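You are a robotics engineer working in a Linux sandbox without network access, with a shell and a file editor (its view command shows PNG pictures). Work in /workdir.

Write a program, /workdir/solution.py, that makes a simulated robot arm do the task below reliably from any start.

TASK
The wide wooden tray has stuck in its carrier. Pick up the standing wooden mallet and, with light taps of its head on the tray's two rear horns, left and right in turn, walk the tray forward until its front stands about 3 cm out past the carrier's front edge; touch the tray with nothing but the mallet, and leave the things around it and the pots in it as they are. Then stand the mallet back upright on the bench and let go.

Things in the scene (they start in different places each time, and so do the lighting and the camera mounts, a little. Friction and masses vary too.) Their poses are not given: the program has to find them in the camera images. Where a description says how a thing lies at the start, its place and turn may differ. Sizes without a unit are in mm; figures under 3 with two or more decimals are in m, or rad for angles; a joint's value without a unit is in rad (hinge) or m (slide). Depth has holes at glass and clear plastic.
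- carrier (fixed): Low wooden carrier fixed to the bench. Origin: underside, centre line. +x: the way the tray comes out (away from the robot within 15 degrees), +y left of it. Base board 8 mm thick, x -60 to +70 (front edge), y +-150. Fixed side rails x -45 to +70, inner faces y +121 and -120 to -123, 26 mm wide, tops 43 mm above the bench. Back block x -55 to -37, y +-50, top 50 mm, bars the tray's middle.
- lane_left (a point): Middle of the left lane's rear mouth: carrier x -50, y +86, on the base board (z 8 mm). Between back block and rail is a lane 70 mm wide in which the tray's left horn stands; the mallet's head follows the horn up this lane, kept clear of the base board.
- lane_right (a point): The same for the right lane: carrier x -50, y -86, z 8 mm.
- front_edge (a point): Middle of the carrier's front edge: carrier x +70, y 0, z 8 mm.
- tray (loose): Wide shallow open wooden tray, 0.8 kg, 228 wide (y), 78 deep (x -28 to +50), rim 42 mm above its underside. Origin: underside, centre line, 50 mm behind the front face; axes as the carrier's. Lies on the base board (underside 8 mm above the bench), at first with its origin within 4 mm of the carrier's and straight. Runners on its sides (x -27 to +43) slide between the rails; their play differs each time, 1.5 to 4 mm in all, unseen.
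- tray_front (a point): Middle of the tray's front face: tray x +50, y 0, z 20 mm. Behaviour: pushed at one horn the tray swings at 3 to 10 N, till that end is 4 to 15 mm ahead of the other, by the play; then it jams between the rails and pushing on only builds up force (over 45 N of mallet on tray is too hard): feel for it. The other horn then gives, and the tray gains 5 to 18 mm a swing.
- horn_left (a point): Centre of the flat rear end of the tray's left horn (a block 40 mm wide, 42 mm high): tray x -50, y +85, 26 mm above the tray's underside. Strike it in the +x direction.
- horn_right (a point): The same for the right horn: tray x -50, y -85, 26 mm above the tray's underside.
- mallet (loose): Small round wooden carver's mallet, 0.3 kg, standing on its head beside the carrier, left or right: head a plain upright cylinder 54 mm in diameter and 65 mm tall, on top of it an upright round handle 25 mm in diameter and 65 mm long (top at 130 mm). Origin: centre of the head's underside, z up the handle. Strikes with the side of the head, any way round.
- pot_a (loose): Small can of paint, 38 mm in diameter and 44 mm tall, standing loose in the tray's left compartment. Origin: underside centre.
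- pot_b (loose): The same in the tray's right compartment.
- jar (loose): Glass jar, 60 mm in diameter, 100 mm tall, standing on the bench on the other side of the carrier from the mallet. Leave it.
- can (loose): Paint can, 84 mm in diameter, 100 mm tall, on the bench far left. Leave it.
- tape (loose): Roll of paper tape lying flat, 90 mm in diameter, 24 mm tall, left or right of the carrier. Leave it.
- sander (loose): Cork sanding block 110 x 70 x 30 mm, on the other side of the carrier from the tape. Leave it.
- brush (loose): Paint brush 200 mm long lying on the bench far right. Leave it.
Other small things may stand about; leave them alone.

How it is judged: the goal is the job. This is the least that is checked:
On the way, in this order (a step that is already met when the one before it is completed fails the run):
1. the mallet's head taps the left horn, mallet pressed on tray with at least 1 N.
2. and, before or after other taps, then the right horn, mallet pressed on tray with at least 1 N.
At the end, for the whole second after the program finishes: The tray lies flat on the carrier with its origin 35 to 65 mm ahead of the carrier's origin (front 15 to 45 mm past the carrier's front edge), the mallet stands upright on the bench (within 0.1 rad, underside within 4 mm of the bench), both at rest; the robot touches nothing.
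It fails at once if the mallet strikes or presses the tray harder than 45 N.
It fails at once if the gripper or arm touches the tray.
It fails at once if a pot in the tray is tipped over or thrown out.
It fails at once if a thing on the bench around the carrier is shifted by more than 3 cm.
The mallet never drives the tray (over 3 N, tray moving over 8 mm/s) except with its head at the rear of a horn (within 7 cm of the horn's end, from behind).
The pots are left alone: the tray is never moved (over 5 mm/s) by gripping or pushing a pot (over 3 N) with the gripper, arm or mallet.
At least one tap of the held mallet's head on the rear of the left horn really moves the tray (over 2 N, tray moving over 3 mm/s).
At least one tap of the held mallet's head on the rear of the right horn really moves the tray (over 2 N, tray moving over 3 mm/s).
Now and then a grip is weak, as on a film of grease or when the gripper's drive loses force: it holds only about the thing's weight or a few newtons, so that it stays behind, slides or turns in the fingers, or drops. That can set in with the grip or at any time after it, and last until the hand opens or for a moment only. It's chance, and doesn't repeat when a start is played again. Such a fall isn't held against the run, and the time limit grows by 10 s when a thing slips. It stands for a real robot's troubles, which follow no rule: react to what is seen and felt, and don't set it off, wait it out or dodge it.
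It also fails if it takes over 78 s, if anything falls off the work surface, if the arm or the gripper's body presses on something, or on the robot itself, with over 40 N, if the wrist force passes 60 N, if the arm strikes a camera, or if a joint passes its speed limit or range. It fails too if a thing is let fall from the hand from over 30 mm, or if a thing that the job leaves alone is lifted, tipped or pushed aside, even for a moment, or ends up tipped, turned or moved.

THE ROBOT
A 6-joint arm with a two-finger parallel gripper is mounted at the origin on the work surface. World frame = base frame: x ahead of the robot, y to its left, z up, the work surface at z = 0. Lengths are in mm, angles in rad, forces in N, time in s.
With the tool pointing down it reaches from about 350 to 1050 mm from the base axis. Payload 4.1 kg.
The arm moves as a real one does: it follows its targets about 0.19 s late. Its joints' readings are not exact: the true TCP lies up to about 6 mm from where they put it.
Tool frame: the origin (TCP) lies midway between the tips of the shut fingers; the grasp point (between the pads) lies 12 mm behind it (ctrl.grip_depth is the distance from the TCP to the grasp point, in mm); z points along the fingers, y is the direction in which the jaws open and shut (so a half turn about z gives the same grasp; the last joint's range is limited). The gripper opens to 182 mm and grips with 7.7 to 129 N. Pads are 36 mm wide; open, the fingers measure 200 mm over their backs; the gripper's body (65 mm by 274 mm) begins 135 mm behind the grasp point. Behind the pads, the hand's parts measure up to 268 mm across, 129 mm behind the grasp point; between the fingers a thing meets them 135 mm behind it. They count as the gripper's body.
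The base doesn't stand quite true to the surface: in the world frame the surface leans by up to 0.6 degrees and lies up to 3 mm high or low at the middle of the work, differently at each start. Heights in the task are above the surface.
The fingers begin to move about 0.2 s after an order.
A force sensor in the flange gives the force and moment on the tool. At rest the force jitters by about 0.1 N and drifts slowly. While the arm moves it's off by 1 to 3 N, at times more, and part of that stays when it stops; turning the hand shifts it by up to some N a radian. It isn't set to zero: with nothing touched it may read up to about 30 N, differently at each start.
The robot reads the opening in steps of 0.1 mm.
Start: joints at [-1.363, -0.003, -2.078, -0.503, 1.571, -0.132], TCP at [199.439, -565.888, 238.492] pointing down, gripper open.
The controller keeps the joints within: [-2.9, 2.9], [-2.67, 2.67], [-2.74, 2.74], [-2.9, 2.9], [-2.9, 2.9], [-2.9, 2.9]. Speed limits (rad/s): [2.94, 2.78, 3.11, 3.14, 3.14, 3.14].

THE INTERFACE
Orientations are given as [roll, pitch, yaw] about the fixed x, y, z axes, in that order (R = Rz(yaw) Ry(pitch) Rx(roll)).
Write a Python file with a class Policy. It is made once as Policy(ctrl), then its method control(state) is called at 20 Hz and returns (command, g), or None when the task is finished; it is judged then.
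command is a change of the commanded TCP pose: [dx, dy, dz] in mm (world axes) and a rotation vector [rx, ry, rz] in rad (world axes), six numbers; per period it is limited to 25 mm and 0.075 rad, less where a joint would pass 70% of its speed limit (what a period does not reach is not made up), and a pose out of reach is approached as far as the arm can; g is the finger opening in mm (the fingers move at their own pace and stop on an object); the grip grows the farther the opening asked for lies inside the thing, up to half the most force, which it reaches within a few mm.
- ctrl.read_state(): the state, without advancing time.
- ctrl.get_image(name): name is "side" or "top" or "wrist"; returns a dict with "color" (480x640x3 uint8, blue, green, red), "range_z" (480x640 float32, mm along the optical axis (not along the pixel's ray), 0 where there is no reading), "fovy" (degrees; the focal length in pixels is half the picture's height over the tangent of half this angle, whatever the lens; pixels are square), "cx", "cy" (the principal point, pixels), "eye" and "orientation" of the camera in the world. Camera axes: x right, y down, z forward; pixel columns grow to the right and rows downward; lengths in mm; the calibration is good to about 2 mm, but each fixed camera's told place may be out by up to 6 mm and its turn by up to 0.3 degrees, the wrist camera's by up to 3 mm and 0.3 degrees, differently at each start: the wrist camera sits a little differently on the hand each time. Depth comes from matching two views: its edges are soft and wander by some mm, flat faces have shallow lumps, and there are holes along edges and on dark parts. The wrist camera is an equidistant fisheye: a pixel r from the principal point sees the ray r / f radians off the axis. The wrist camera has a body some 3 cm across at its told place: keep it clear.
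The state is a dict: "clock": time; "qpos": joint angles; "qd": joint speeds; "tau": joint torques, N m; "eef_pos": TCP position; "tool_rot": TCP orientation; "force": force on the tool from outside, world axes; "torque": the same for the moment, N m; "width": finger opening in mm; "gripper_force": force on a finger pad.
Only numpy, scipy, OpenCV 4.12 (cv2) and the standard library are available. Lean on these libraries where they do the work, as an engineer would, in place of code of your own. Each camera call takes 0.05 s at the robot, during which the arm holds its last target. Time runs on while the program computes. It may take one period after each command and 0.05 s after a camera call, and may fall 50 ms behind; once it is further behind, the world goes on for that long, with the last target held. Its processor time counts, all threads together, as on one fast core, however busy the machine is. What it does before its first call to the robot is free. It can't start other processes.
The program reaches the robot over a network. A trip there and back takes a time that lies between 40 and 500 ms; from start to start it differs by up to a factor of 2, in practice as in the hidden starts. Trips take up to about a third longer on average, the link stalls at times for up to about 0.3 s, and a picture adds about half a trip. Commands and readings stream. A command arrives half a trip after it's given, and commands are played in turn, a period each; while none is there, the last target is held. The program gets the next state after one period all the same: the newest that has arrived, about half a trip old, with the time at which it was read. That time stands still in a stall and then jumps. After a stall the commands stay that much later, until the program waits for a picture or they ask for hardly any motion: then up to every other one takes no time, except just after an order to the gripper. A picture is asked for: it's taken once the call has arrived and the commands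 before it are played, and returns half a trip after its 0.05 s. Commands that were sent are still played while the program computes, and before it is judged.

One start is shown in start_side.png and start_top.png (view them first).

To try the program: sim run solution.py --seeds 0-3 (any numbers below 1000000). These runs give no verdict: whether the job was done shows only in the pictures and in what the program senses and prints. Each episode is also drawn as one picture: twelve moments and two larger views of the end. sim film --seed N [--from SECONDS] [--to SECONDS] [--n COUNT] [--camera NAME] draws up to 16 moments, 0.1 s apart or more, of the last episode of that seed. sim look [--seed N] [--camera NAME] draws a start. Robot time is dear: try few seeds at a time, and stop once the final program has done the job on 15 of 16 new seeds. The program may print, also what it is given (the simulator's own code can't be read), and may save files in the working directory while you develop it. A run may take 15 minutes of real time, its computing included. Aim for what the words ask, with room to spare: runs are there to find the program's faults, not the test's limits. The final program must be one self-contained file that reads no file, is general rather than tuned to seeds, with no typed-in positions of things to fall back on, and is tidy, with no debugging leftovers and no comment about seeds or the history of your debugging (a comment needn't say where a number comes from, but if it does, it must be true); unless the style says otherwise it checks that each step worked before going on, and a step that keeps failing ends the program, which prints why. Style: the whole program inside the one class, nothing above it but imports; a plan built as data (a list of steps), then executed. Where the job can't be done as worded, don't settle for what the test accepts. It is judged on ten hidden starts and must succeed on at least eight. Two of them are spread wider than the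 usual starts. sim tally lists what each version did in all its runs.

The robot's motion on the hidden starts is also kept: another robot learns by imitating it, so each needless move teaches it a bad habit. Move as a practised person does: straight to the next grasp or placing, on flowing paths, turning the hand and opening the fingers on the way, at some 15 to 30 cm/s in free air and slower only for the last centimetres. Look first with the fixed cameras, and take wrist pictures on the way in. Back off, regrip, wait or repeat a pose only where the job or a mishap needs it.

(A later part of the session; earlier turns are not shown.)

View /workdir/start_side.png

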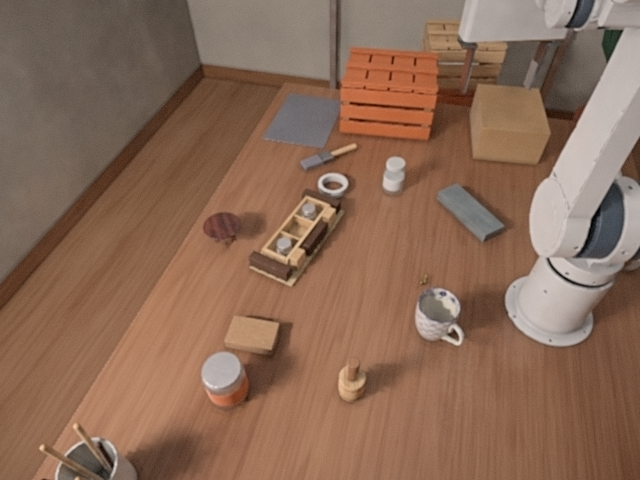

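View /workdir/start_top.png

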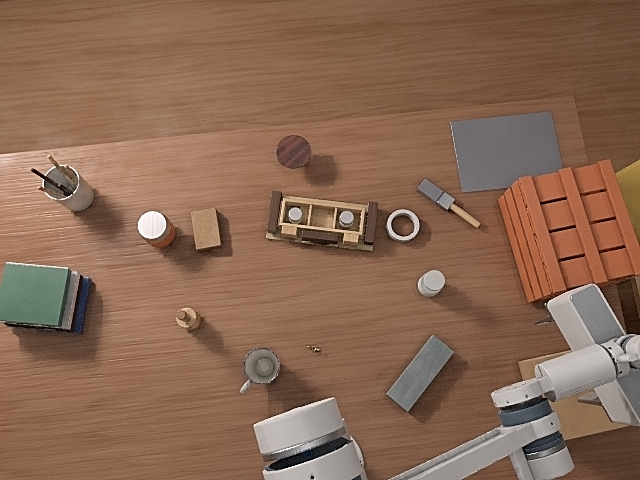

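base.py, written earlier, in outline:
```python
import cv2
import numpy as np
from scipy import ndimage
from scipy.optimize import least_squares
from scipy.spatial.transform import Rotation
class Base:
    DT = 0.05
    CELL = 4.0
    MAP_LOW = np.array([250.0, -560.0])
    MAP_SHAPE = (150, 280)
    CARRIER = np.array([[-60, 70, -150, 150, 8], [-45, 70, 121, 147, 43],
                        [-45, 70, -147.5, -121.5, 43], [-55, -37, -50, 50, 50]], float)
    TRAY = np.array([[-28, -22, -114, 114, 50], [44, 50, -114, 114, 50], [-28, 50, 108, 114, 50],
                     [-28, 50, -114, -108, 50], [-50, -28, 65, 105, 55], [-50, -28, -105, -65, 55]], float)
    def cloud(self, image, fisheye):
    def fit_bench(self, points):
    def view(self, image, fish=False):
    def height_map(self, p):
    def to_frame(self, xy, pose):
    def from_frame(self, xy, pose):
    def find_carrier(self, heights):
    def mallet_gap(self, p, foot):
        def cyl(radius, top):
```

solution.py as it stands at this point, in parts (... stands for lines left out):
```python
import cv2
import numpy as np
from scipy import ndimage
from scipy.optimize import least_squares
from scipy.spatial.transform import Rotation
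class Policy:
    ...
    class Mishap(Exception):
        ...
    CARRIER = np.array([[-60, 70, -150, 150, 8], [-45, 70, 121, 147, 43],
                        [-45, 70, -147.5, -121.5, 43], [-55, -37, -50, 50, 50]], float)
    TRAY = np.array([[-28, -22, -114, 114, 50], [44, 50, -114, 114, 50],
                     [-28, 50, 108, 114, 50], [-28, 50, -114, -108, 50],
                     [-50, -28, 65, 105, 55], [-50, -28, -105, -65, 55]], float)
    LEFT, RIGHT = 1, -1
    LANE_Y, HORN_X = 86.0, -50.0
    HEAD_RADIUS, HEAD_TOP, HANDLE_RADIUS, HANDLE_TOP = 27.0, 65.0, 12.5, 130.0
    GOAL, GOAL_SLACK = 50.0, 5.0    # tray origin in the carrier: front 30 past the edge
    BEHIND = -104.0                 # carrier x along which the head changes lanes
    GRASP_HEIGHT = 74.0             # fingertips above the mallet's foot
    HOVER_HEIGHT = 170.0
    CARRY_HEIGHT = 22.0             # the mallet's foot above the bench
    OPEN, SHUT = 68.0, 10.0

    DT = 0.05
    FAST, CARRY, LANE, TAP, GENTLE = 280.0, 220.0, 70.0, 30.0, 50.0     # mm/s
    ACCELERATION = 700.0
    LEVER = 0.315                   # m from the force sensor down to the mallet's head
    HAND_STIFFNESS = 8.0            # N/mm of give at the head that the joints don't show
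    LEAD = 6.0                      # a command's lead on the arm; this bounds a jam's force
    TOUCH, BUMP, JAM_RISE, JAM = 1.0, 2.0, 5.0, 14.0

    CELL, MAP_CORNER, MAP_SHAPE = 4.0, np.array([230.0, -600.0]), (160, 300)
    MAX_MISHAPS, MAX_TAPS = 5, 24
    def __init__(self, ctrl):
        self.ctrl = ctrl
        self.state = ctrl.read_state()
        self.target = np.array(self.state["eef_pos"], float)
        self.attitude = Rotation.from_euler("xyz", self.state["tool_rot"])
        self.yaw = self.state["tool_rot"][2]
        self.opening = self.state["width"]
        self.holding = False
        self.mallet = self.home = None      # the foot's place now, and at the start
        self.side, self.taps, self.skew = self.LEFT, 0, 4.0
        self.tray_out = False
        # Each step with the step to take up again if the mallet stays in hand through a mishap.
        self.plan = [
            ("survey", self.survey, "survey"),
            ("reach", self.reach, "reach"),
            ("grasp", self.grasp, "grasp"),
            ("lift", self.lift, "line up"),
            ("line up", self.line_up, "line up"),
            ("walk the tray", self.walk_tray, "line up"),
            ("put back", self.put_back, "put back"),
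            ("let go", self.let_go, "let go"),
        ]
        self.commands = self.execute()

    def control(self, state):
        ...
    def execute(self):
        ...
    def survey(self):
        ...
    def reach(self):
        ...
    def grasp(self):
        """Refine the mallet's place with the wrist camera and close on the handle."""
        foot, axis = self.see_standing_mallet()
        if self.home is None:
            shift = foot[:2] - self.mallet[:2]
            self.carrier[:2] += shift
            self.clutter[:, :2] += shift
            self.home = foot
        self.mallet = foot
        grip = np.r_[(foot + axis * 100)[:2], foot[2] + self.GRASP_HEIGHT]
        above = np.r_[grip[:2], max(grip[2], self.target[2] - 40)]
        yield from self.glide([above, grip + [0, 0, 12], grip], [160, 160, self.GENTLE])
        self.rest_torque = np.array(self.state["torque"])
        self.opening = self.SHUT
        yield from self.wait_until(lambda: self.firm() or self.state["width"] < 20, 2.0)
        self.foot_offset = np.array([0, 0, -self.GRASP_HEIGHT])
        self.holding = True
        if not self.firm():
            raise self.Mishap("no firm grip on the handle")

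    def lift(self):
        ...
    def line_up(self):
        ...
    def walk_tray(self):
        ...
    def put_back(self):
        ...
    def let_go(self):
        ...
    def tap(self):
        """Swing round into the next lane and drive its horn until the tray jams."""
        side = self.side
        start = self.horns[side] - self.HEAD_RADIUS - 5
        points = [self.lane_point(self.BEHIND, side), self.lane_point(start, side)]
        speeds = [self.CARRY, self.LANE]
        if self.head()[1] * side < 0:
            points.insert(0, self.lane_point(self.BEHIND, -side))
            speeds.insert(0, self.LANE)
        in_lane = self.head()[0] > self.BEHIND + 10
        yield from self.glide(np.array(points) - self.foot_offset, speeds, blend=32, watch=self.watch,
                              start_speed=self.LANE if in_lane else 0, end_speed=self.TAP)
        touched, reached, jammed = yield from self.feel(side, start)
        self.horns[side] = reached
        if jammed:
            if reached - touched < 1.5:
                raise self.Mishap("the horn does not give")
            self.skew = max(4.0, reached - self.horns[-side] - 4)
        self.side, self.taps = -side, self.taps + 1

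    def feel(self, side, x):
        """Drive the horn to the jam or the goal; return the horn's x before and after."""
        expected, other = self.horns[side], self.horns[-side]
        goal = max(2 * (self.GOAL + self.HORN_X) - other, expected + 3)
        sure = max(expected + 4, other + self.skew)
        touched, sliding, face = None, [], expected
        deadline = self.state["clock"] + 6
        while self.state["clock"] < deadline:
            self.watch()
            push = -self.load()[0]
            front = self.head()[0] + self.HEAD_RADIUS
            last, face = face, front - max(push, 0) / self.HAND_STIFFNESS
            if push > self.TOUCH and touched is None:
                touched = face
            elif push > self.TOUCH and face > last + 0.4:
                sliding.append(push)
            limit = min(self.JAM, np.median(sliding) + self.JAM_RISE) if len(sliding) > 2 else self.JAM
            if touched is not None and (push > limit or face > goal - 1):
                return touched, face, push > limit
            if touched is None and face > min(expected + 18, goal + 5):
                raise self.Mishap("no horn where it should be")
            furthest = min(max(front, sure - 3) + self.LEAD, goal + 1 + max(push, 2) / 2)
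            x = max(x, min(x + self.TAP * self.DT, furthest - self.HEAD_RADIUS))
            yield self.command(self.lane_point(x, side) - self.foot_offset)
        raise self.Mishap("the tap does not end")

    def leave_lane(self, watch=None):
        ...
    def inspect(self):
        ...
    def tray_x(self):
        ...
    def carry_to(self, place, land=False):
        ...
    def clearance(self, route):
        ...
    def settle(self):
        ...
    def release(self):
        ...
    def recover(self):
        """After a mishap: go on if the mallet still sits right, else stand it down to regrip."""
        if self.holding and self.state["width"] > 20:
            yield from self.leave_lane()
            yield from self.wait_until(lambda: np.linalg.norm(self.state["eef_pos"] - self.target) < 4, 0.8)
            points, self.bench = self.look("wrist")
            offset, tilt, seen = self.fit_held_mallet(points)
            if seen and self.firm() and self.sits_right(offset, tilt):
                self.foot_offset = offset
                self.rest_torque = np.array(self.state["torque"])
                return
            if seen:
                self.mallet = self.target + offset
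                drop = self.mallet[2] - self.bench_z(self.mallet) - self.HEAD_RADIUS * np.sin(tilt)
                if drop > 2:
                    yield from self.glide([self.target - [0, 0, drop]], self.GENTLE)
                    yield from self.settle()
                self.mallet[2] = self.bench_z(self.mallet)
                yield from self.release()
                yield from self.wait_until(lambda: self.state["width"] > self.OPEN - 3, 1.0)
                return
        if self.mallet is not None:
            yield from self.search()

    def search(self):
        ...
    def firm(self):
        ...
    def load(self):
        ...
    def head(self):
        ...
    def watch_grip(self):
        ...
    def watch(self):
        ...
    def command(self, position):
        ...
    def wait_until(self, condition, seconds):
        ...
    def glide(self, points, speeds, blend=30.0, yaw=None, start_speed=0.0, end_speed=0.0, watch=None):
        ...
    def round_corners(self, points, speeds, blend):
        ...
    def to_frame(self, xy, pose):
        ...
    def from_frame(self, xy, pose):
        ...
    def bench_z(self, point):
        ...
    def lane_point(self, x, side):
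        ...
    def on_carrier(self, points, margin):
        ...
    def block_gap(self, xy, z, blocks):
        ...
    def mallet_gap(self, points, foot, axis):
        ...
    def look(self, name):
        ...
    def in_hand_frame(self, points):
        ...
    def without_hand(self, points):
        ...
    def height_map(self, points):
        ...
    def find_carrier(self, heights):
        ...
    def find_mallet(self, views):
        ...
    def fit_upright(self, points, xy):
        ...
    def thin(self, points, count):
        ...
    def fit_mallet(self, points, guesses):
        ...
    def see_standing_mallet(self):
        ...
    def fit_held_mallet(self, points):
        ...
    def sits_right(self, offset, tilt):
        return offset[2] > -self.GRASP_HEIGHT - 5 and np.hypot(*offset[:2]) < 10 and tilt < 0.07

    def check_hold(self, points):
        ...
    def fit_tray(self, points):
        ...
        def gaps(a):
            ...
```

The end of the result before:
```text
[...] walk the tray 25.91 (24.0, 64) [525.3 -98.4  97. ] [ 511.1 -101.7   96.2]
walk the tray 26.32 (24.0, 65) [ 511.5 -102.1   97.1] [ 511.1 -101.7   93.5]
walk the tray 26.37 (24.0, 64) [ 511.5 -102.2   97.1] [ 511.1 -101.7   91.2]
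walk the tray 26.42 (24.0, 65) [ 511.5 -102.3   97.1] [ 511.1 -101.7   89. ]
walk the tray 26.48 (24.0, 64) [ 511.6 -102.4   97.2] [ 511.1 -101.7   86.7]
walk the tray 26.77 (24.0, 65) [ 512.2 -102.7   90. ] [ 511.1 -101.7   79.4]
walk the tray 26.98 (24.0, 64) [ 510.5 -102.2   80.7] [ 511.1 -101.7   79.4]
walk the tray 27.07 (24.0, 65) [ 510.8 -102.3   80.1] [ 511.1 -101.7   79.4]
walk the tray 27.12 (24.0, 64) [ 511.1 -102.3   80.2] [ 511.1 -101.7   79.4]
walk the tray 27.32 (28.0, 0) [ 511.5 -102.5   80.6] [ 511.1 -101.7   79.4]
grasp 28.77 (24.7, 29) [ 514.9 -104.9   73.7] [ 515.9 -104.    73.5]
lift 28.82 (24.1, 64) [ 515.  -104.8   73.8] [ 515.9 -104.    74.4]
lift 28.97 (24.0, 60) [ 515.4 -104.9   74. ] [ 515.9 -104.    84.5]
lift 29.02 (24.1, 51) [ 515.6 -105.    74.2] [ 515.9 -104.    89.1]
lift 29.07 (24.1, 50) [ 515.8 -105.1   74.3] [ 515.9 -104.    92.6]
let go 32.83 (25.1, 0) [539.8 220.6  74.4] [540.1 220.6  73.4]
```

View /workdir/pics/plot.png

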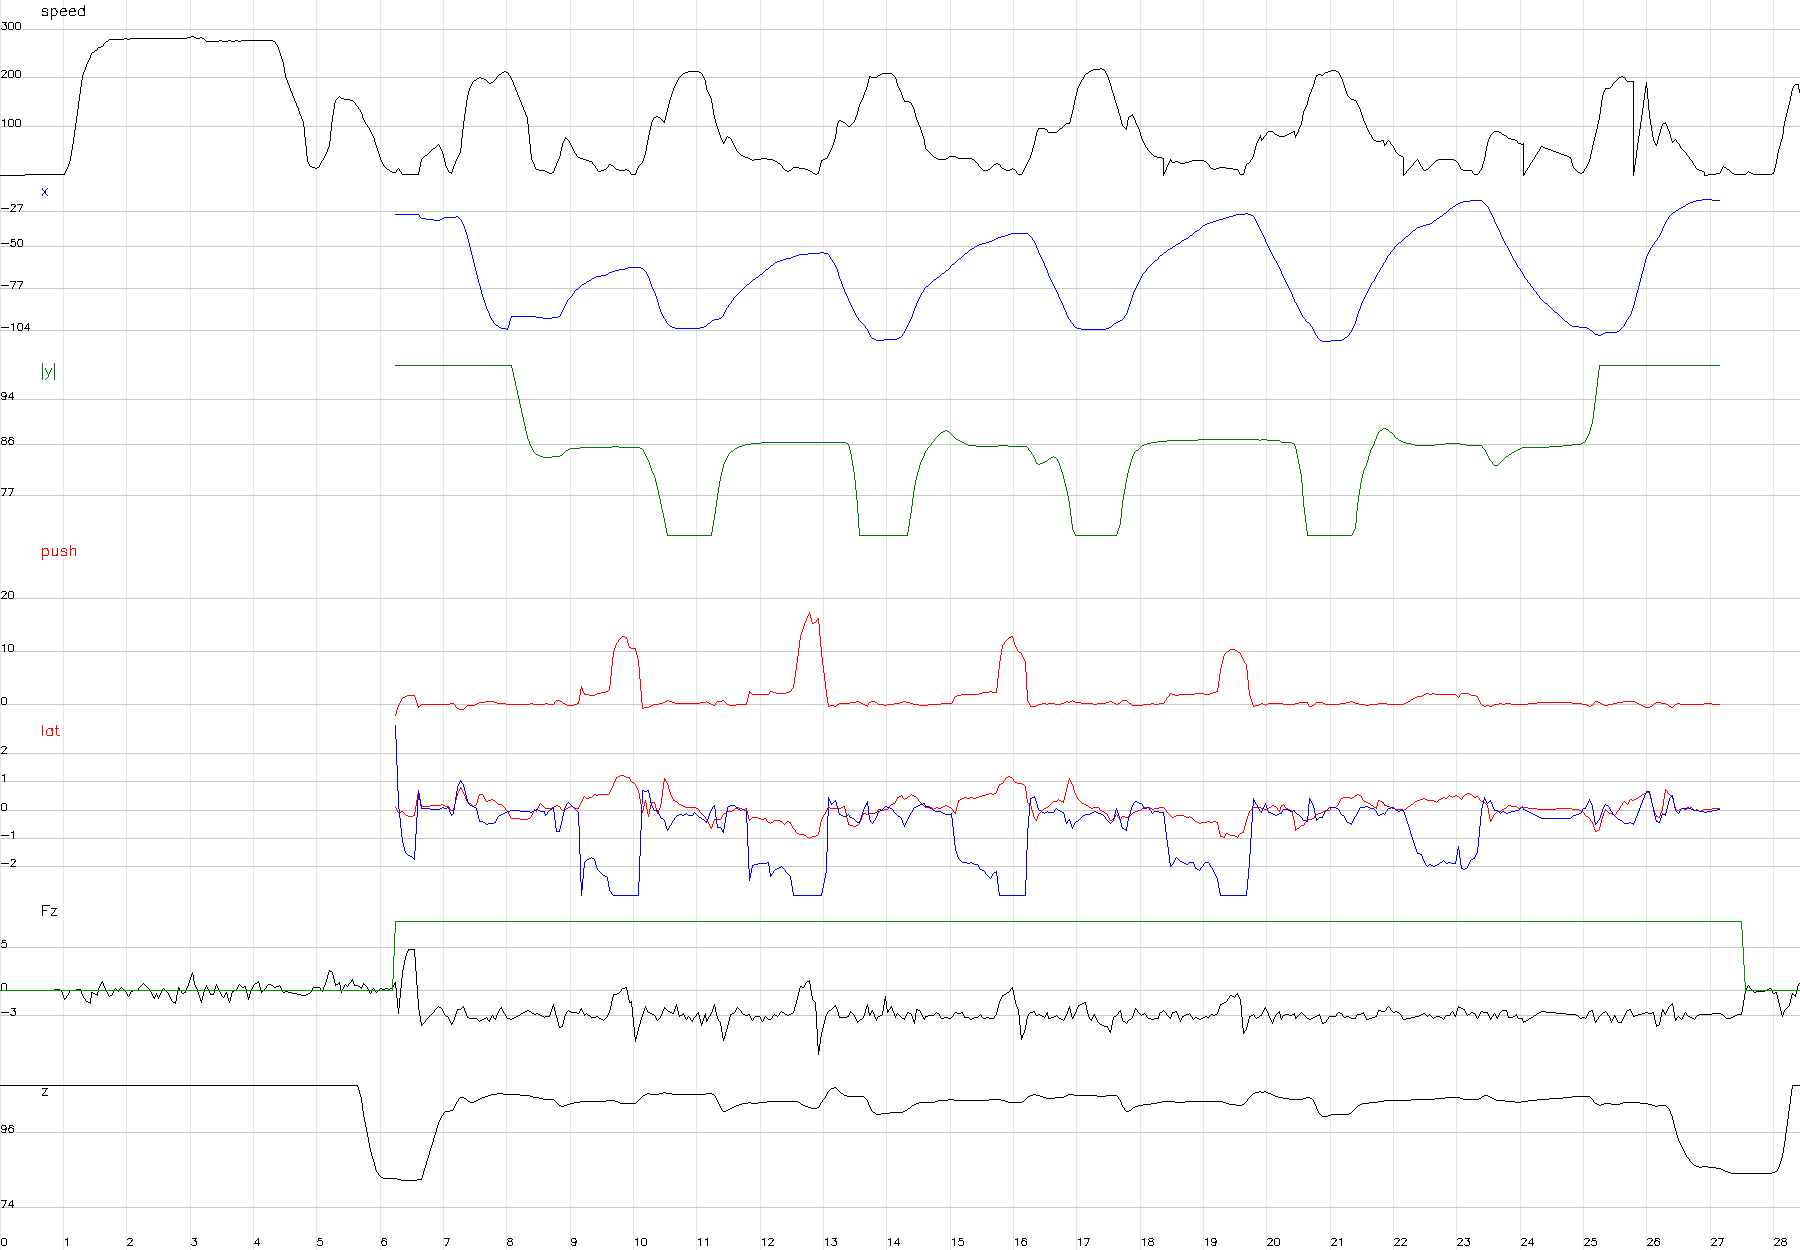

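```bash
cd /workdir; cat > ed.py <<'E'
import re
s=open('solution.py').read()
def rep(a,b):
    global s
    assert s.count(a)==1,(s.count(a),a); s=s.replace(a,b)
def meth(name,new):
    global s
    m=re.search(r'    def %s\(.*?(?=\n\n    (def |# ---))'%name,s,re.S); assert m,name
    s=s[:m.start()]+new.strip('\n')+s[m.end():]
def save(): open('solution.py','w').write(s)
E
cat > e1.py <<'E'
from ed import *
rep("280.0, 220.0, 70.0, 30.0, 50.0","280.0, 220.0, 70.0, 50.0, 50.0")
rep("self.side, self.taps, self.skew = self.LEFT, 0, 4.0","self.side, self.taps = self.LEFT, 0\n        self.sure_gain = 4.0                # a horn gets at least this far past the other's last stop")
rep("self.skew = max(4.0,","self.sure_gain = max(4.0,")
rep("other + self.skew","other + self.sure_gain")
rep('''        above = np.r_[grip[:2], max(grip[2], self.target[2] - 40)]
        yield from self.glide([above, grip + [0, 0, 12], grip], [160, 160, self.GENTLE])
''','''        drop = max(self.target[2] - grip[2], 0)
        yield from self.glide([grip + [0, 0, drop * share] for share in (0.6, 0.12, 0)], [160, 160, self.GENTLE])
''')
rep('''            ("put back", self.put_back, "put back"),
''','''            ("carry back", self.carry_back, "carry back"),
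            ("stand", self.stand, "stand"),
''')
meth('put_back','''
    def carry_back(self):
        yield from self.carry_to(self.home + [0, 0, self.CARRY_HEIGHT])

    def stand(self):
        """See how the mallet hangs now and lower it until it meets the bench."""
        points, self.bench = self.look("wrist")
        offset, tilt, seen = self.fit_held_mallet(points)
        if not seen:
            raise self.Mishap("the mallet is not in the hand")
        yield from self.lower(offset, tilt)
''')
meth('carry_to','''
    def carry_to(self, place):
        """Carry the foot low to a place, round the carrier's rear and over any clutter."""
        route = [self.target[:2] + self.foot_offset[:2], place[:2]]
        if np.linalg.norm(route[1] - route[0]) < 5:
            return
        ends = self.to_frame(np.array(route), self.carrier)
        x, y = ends[np.argmax(np.abs(ends[:, 1]))]
        if x > self.BEHIND and abs(y) > 150 and np.abs(ends[:, 1] - y).max() > 40:
            route.insert(1, self.from_frame([self.BEHIND, np.clip(y, -200, 200)], self.carrier))
        height = self.clearance(route)
        over = route if height > self.CARRY_HEIGHT else route[1:-1]
        points = [np.r_[xy, self.bench_z(xy) + height] for xy in over] + [place]
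        yield from self.glide(np.array(points) - self.foot_offset, self.CARRY, blend=45, watch=self.watch)
''')
meth('settle','''
    def lower(self, offset, tilt):
        """Lower the held mallet onto the bench, easing off if it meets something early."""
        self.mallet = self.target + offset
        drop = self.mallet[2] - self.bench_z(self.mallet) - self.HEAD_RADIUS * np.sin(tilt)
        self.mallet[2] = self.bench_z(self.mallet)
        free = self.state["force"][2]
        pressing = lambda: self.state["force"][2] > free + 10
        for command in self.glide([self.target - [0, 0, max(drop, 0)]], self.GENTLE * 0.8):
            yield command
            if pressing():
                break
        yield from self.wait_until(lambda: pressing() or self.state["eef_pos"][2] < self.target[2] + 4, 1.0)
        if pressing():
            yield self.command(np.r_[self.target[:2], self.state["eef_pos"][2]])
''')
rep('''                self.mallet = self.target + offset
                drop = self.mallet[2] - self.bench_z(self.mallet) - self.HEAD_RADIUS * np.sin(tilt)
                if drop > 2:
                    yield from self.glide([self.target - [0, 0, drop]], self.GENTLE)
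                    yield from self.settle()
                self.mallet[2] = self.bench_z(self.mallet)
''','''                yield from self.lower(offset, tilt)
''')
rep("-self.GRASP_HEIGHT - 5 and","-self.GRASP_HEIGHT - 10 and")
save()
E
python3 e1.py; python3 dev.py; sim run run.py --seeds 2-7
```

```text
seed 2: ran (33.86 s, 0.12 s of it while the program computed)
  peaks (forces smoothed over 0.04 s; joint_speed as a share of its limit): {'wrist_N': 20.38, 'joint_speed': 0.31}
  printed:
      stand [-12.4   6.   -5.4] [ 0.015 -0.014  1.   ] h 0.5
      held [ -0.5   0.5 -74.8] 0.022 True
      held [  0.6  -0.4 -74.9] 0.004 True
      tray 0.0 -> -0.0 [-49.7 -50.3] [ 3.487e+00 -8.775e+00 -6.000e-03]
      7.5-8.4 side 1 exp -49.7 touch -48.8 end -43.6 jam 1 F 12.2
      9.8-11.0 side -1 exp -50.3 touch -46.5 end -34.6 jam 1 F 10.3
      12.6-13.5 side 1 exp -43.6 touch -40.2 end -28.1 jam 1 F 8.6
      15.3-16.3 side -1 exp -34.6 touch -31.2 end -19.4 jam 1 F 8.3
      18.3-19.5 side 1 exp -28.1 touch -23.7 end -12.2 jam 1 F 12.2
      21.7-23.0 side -1 exp -19.4 touch -12.8 end 1.0 jam 1 F 9.2
      25.5-26.3 side 1 exp -12.2 touch -4.9 end -1.3 jam 0 F 1.6
      held [ -0.8   1.2 -76.7] 0.02 True
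      tray 49.8 -> 50.0 [-0.6  0.7] [0. 0. 0.]
      held [ -0.6   1.1 -76.8] 0.021 True
      stand [ 0.2 -0.5  0.1] [ 0.021 -0.018  1.   ] h 0.3
    Done in 7 taps: the tray's front is 30 mm past the carrier's edge and the mallet stands.
    {'survey': 0.0, 'reach': 0.0, 'grasp': 2.4, 'lift': 4.2, 'line up': 4.6, 'walk the tray': 6.9, 'carry back': 27.5, 'stand': 29.8, 'let go': 30.9} carrier [ 4.8710e+02 -1.4077e+02 -2.2000e-01] home [ 407. -332.   -6.]
    r_2049_-44
seed 3: ran (27.78 s, 0.15 s of it while the program computed)
  peaks (forces smoothed over 0.04 s; joint_speed as a share of its limit): {'wrist_N': 18.84, 'joint_speed': 0.24}
  printed:
      stand [-2.3 11.4 -1.9] [-0.016 -0.013  1.   ] h 0.1
      held [  0.2   2.1 -75.3] 0.021 True
      held [  1.    1.3 -75.4] 0.009 True
      tray 0.0 -> -4.7 [-55.  -54.4] [-1.3080e+00 -1.0919e+01 -5.0000e-03]
      7.1-8.1 side 1 exp -55.0 touch -52.4 end -44.7 jam 1 F 7.8
      9.5-10.9 side -1 exp -54.4 touch -51.0 end -31.8 jam 1 F 7.5
      12.5-13.7 side 1 exp -44.7 touch -41.0 end -21.0 jam 1 F 8.1
      15.7-17.2 side -1 exp -31.8 touch -28.3 end -7.3 jam 1 F 8.2
      19.5-20.8 side 1 exp -21.0 touch -15.6 end 7.0 jam 0 F 2.0
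      held [  0.    1.4 -75.5] 0.015 True
      tray 49.9 -> 52.3 [ 9.6 -5. ] [0. 0. 0.]
      held [  1.    1.6 -75.5] 0.014 True
      stand [-0.2 -1.4 -0.1] [-0.01  -0.008  1.   ] h -0.1
    Done in 5 taps: the tray's front is 32 mm past the carrier's edge and the mallet stands.
    {'survey': 0.0, 'reach': 0.0, 'grasp': 2.4, 'lift': 4.3, 'line up': 4.7, 'walk the tray': 6.5, 'carry back': 22.0, 'stand': 23.8, 'let go': 24.9} carrier [ 5.6835e+02 -1.2549e+02  3.0000e-02] home [ 365. -276.   -5.]
    r_2056_-138
seed 4: ran (31.98 s, 0.12 s of it while the program computed)
  peaks (forces smoothed over 0.04 s; joint_speed as a share of its limit): {'wrist_N': 18.84, 'joint_speed': 0.27}
  printed:
      stand [  1.6 -11.9   4.5] [-0.002  0.002  1.   ] h -0.1
      held [ -0.   -1.9 -75.9] 0.022 True
      held [  0.9  -1.1 -75.9] 0.008 True
      tray 0.0 -> 0.2 [-50.  -49.7] [-3.536  2.985 -0.006]
      10.6-11.5 side 1 exp -50.0 touch -47.0 end -38.4 jam 1 F 9.3
      13.0-14.3 side -1 exp -49.7 touch -45.5 end -25.6 jam 1 F 11.8
      16.1-17.5 side 1 exp -38.4 touch -34.1 end -12.3 jam 1 F 9.3
      19.6-21.0 side -1 exp -25.6 touch -21.9 end 2.9 jam 1 F 8.1
      23.5-24.2 side 1 exp -12.3 touch -9.6 end -2.6 jam 0 F 1.7
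      held [  0.1  -1.3 -75.9] 0.016 True
      tray 50.1 -> 49.4 [-3.4  2.1] [0. 0. 0.]
      held [  0.5  -1.1 -76. ] 0.008 True
      stand [-0.5 -0.4  0.1] [0.013 0.004 1.   ] h -0.0
    Done in 5 taps: the tray's front is 29 mm past the carrier's edge and the mallet stands.
    {'survey': 0.0, 'reach': 0.0, 'grasp': 5.1, 'lift': 7.0, 'line up': 7.4, 'walk the tray': 9.9, 'carry back': 25.4, 'stand': 27.8, 'let go': 29.1} carrier [ 5.6607e+02 -6.2890e+01 -2.2000e-01] home [442. 445.  -1.]
    r_2086_-190
seed 5: ran (41.0 s, 0.22 s of it while the program computed)
  peaks (forces smoothed over 0.04 s; joint_speed as a share of its limit): {'wrist_N': 25.01, 'joint_speed': 0.26}
  printed:
      stand [-6.  -7.9  1. ] [-0.003 -0.012  1.   ] h 0.6
      held [ -1.6  -1.1 -75.3] 0.015 True
      held [ -1.3  -0.9 -75.2] 0.018 True
      tray 0.0 -> -4.6 [-54.  -55.2] [ 4.359 -0.732  0.025]
      8.6-9.1 side 1 exp -54.0 touch -52.8 end -51.2 jam 1 F 15.1
      10.4-11.3 side -1 exp -55.2 touch -52.4 end -45.0 jam 1 F 8.4
      12.7-13.6 side 1 exp -51.2 touch -48.9 end -40.3 jam 1 F 8.6
      15.2-16.1 side -1 exp -45.0 touch -44.5 end -34.7 jam 1 F 12.9
      17.7-18.6 side 1 exp -40.3 touch -37.2 end -29.1 jam 1 F 10.3
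      20.4-21.2 side -1 exp -34.7 touch -32.5 end -23.3 jam 1 F 10.2
      23.2-24.1 side 1 exp -29.1 touch -25.0 end -17.3 jam 1 F 8.1
      26.2-27.0 side -1 exp -23.3 touch -17.5 end -9.9 jam 1 F 8.5
      29.3-30.4 side 1 exp -17.3 touch -12.3 end -2.6 jam 1 F 11.5
      32.9-33.6 side -1 exp -9.9 touch -7.9 end 2.2 jam 0 F 2.4
      held [ -0.3  -0.5 -75.2] 0.005 True
      tray 49.8 -> 52.6 [0.  5.2] [0. 0. 0.]
      held [ -0.7  -0.7 -75.3] 0.008 True
      stand [1.1 0.4 0.1] [ 0.001 -0.012  1.   ] h 0.4
    Done in 10 taps: the tray's front is 33 mm past the carrier's edge and the mallet stands.
    {'survey': 0.0, 'reach': 0.0, 'grasp': 4.8, 'lift': 6.5, 'line up': 6.9, 'walk the tray': 8.1, 'carry back': 34.8, 'stand': 36.9, 'let go': 38.2} carrier [ 5.5437e+02  9.3400e+01 -1.2000e-01] home [525. 319.  -2.]
    r_2085_-122
seed 6: ran (30.17 s, 0.15 s of it while the program computed)
  peaks (forces smoothed over 0.04 s; joint_speed as a share of its limit): {'wrist_N': 19.66, 'joint_speed': 0.26}
  printed:
      stand [ 0.2 -1.9 -2.7] [0.004 0.006 1.   ] h 0.3
      held [ -0.8  -2.5 -75.4] 0.011 True
      held [  0.1  -2.  -75.6] 0.007 True
      tray 0.0 -> 2.8 [-46.5 -47.8] [-1.473  0.092  0.048]
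      9.4-10.4 side 1 exp -46.5 touch -44.4 end -36.9 jam 1 F 9.6
      11.9-13.1 side -1 exp -47.8 touch -46.2 end -28.4 jam 1 F 10.2
      14.8-16.4 side 1 exp -36.9 touch -33.3 end -15.4 jam 1 F 11.1
      18.6-19.8 side -1 exp -28.4 touch -26.5 end -4.0 jam 1 F 11.9
      22.2-23.1 side 1 exp -15.4 touch -10.0 end 3.6 jam 0 F 2.1
      held [ -0.6  -2.3 -75.5] 0.006 True
      tray 49.8 -> 51.7 [ 4.8 -1.5] [0. 0. 0.]
      held [ -0.7  -1.8 -75.5] 0.008 True
      stand [ 0.7 -0.5  0.1] [0.003 0.005 1.   ] h 0.4
    Done in 5 taps: the tray's front is 32 mm past the carrier's edge and the mallet stands.
    {'survey': 0.0, 'reach': 0.0, 'grasp': 4.7, 'lift': 6.7, 'line up': 7.1, 'walk the tray': 8.8, 'carry back': 24.4, 'stand': 26.2, 'let go': 27.4} carrier [ 4.8276e+02  2.0150e+01 -6.0000e-02] home [454. 365.   3.]
    r_2467_-271
seed 7: ran (28.73 s, 0.16 s of it while the program computed)
  peaks (forces smoothed over 0.04 s; joint_speed as a share of its limit): {'wrist_N': 20.94, 'joint_speed': 0.27}
  printed:
      stand [0.1 1.6 4.7] [-0.015 -0.025  1.   ] h 0.5
      held [  0.6  -0.7 -75. ] 0.015 True
      held [  0.8  -0.2 -75.1] 0.016 True
      tray 0.0 -> -2.7 [-52.1 -53.2] [-6.220e+00 -7.459e+00  5.000e-03]
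      8.9-9.8 side 1 exp -52.1 touch -50.2 end -41.9 jam 1 F 9.0
      11.3-12.6 side -1 exp -53.2 touch -52.9 end -31.1 jam 1 F 12.2
      14.3-15.6 side 1 exp -41.9 touch -38.0 end -17.4 jam 1 F 8.9
      17.6-18.7 side -1 exp -31.1 touch -27.2 end -5.2 jam 1 F 8.5
      21.1-22.0 side 1 exp -17.4 touch -11.6 end 5.3 jam 0 F 1.9
      held [  0.6   0.1 -75.1] 0.02 True
      tray 50.1 -> 52.7 [ 7.7 -2.3] [0. 0. 0.]
      held [  0.7  -0.  -75.1] 0.017 True
      stand [0.3 0.6 0.1] [ 0.001 -0.014  1.   ] h 0.4
    Done in 5 taps: the tray's front is 33 mm past the carrier's edge and the mallet stands.
    {'survey': 0.0, 'reach': 0.0, 'grasp': 4.6, 'lift': 6.3, 'line up': 6.7, 'walk the tray': 8.3, 'carry back': 23.3, 'stand': 25.0, 'let go': 26.0} carrier [ 5.0186e+02  2.4160e+01 -1.3000e-01] home [396. 368.   1.]
    r_1880_-315
seed 2 drawn, picture: /workdir/pics/film_18_2.png
seed 3 drawn, picture: /workdir/pics/film_18_3.png
seed 4 drawn, picture: /workdir/pics/film_18_4.png
seed 5 drawn, picture: /workdir/pics/film_18_5.png
seed 6 drawn, picture: /workdir/pics/film_18_6.png
seed 7 drawn, picture: /workdir/pics/film_18_7.png
6 run
```

```bash
cd /workdir; python3 - <<'E'
import pickle,numpy as np,glob
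from scipy.ndimage import median_filter
for f in sorted(glob.glob('d/r_*')):
    L=pickle.load(open(f,'rb'))['log']
    fz=np.array([l[2]['force'][2] for l in L]);hold=np.array([l[4] is not None for l in L]);tag=np.array([l[0] for l in L])
    ld=np.array([np.linalg.norm(l[4]) if l[4] is not None else 0 for l in L])
    i=np.argmax(hold);b=np.median(fz[i-12:i-2])
    m=hold&np.isin(tag,['line up','walk the tray','feel','carry back']);m[:i+14]=False
    free=m&(ld<1.5);z=median_filter(fz[free]-b,7)
    hx=np.array([l[3][0] if l[3] is not None else 0 for l in L]);hy=np.array([abs(l[3][1]) if l[3] is not None else 0 for l in L])
    out=m&((hx<-90)|(hy>120))
    st=np.array([l[2]['force'][2]-b for l in L if l[0] in('stand','let go') and l[4] is not None or l[0]=='let go' and l[2]['gripper_force']>0])
    print(f,'Fz med %.1f min %.1f max %.1f'%(np.median(z),z.min(),z.max()),'free load max %.2f'%ld[out].max(),'push max %.1f'%ld.max(),'landing %.1f'%(st.max() if len(st) else 0), 'grip',np.unique(np.round([l[2]['gripper_force'] for l,k in zip(L,m) if k])))
E
```

View /workdir/pics/film_18_3.png

```text
d/r_1880_-315.pkl Fz med -2.9 min -3.5 max -1.7 free load max 1.23 push max 22.7 landing -1.6 grip [64.]
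d/r_2049_-44.pkl Fz med -3.5 min -4.2 max -2.6 free load max 1.13 push max 22.1 landing -2.0 grip [64. 65.]
d/r_2056_-138.pkl Fz med -3.3 min -3.9 max -2.7 free load max 1.14 push max 19.9 landing -2.1 grip [64.]
d/r_2085_-122.pkl Fz med -2.6 min -3.7 max -1.3 free load max 1.21 push max 27.0 landing -1.5 grip [64.]
d/r_2086_-190.pkl Fz med -2.9 min -3.7 max -1.9 free load max 1.08 push max 21.1 landing -1.6 grip [64. 65.]
d/r_2100_-86.pkl Fz med -2.8 min -3.4 max -1.8 free load max 1.22 push max 23.3 landing 0.1 grip [50. 64. 65.]
d/r_2152_-288.pkl Fz med -3.2 min -4.3 max -2.1 free load max 1.29 push max 17.4 landing -3.1 grip [64.]
d/r_2467_-271.pkl Fz med -2.4 min -3.2 max -1.6 free load max 1.16 push max 21.7 landing -1.0 grip [64. 65.]
```

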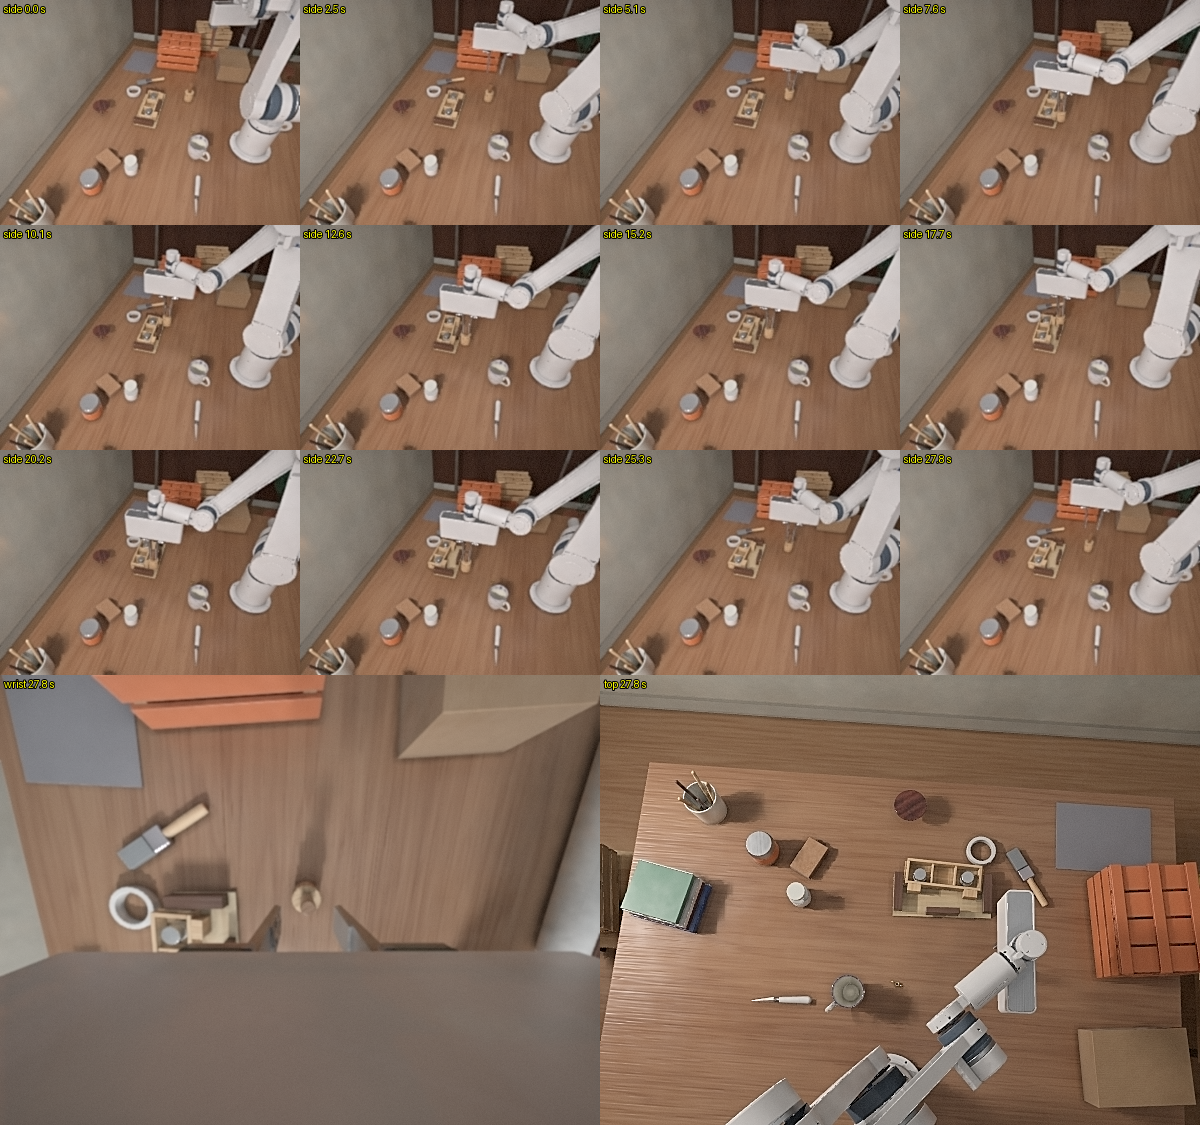

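```bash
cd /workdir; cat > a3.py <<'E'
import pickle,numpy as np,glob,cv2,sys
from base import Base
b=Base();out=[]
for f in sorted(glob.glob('d/r_*')):
    E=pickle.load(open(f,'rb'));car=E['car']
    p,c,_=b.view(E['pics'][1][2]);l=b.to_frame(p[:,:2],car)
    m=(l[:,0]>85)&(abs(l[:,1])<125)&(p[:,2]>14)
    print(f,np.sort(l[m,0])[[3,10]].round() if m.sum()>10 else None)
E=pickle.load(open('d/r_2056_-138.pkl','rb'));car=E['car']
W=[x[2] for x in E['pics'] if x[0]=='wrist']
for im in W[1:]:
    p,c,_=b.view(im,True);l=b.to_frame(p[:,:2],car);m=(p[:,2]>18)&(p[:,2]<30)&(c.min(1)>130)&(np.ptp(c,axis=1)<35)&(l[:,0]>90)&(l[:,1]>-240)&(l[:,1]<0)
    if m.sum()>50: print(m.sum(),cv2.minEnclosingCircle(l[m].astype('f4')),l[m].min(0))
cv2.imwrite('pics/w.png',np.hstack([W[i]['color'] for i in(3,4,-1)]))
E
python3 a3.py
```

View /workdir/pics/w.png

```text
d/r_1880_-315.pkl [138. 305.]
d/r_2049_-44.pkl [124. 161.]
d/r_2056_-138.pkl [117. 122.]
d/r_2085_-122.pkl [134. 257.]
d/r_2086_-190.pkl [125. 140.]
d/r_2100_-86.pkl [111. 167.]
d/r_2152_-288.pkl [135. 302.]
d/r_2467_-271.pkl [105. 127.]
1068 ((134.33888244628906, -158.88247680664062), 91.63738250732422) [  90.66522694 -239.6041671 ]
984 ((133.73365783691406, -159.28402709960938), 91.11864471435547) [  90.03785478 -239.84168874]
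1797 ((152.7418975830078, -116.17835235595703), 47.41228103637695) [ 106.67170267 -163.26781397]
1721 ((148.25552368164062, -115.18953704833984), 50.31989669799805) [ 105.41853802 -163.19167313]
1149 ((132.04800415039062, -157.48760986328125), 91.826416015625) [  90.37614643 -239.64762017]
1015 ((130.19776916503906, -156.54656982421875), 92.37761688232422) [  90.34311068 -239.99215768]
```

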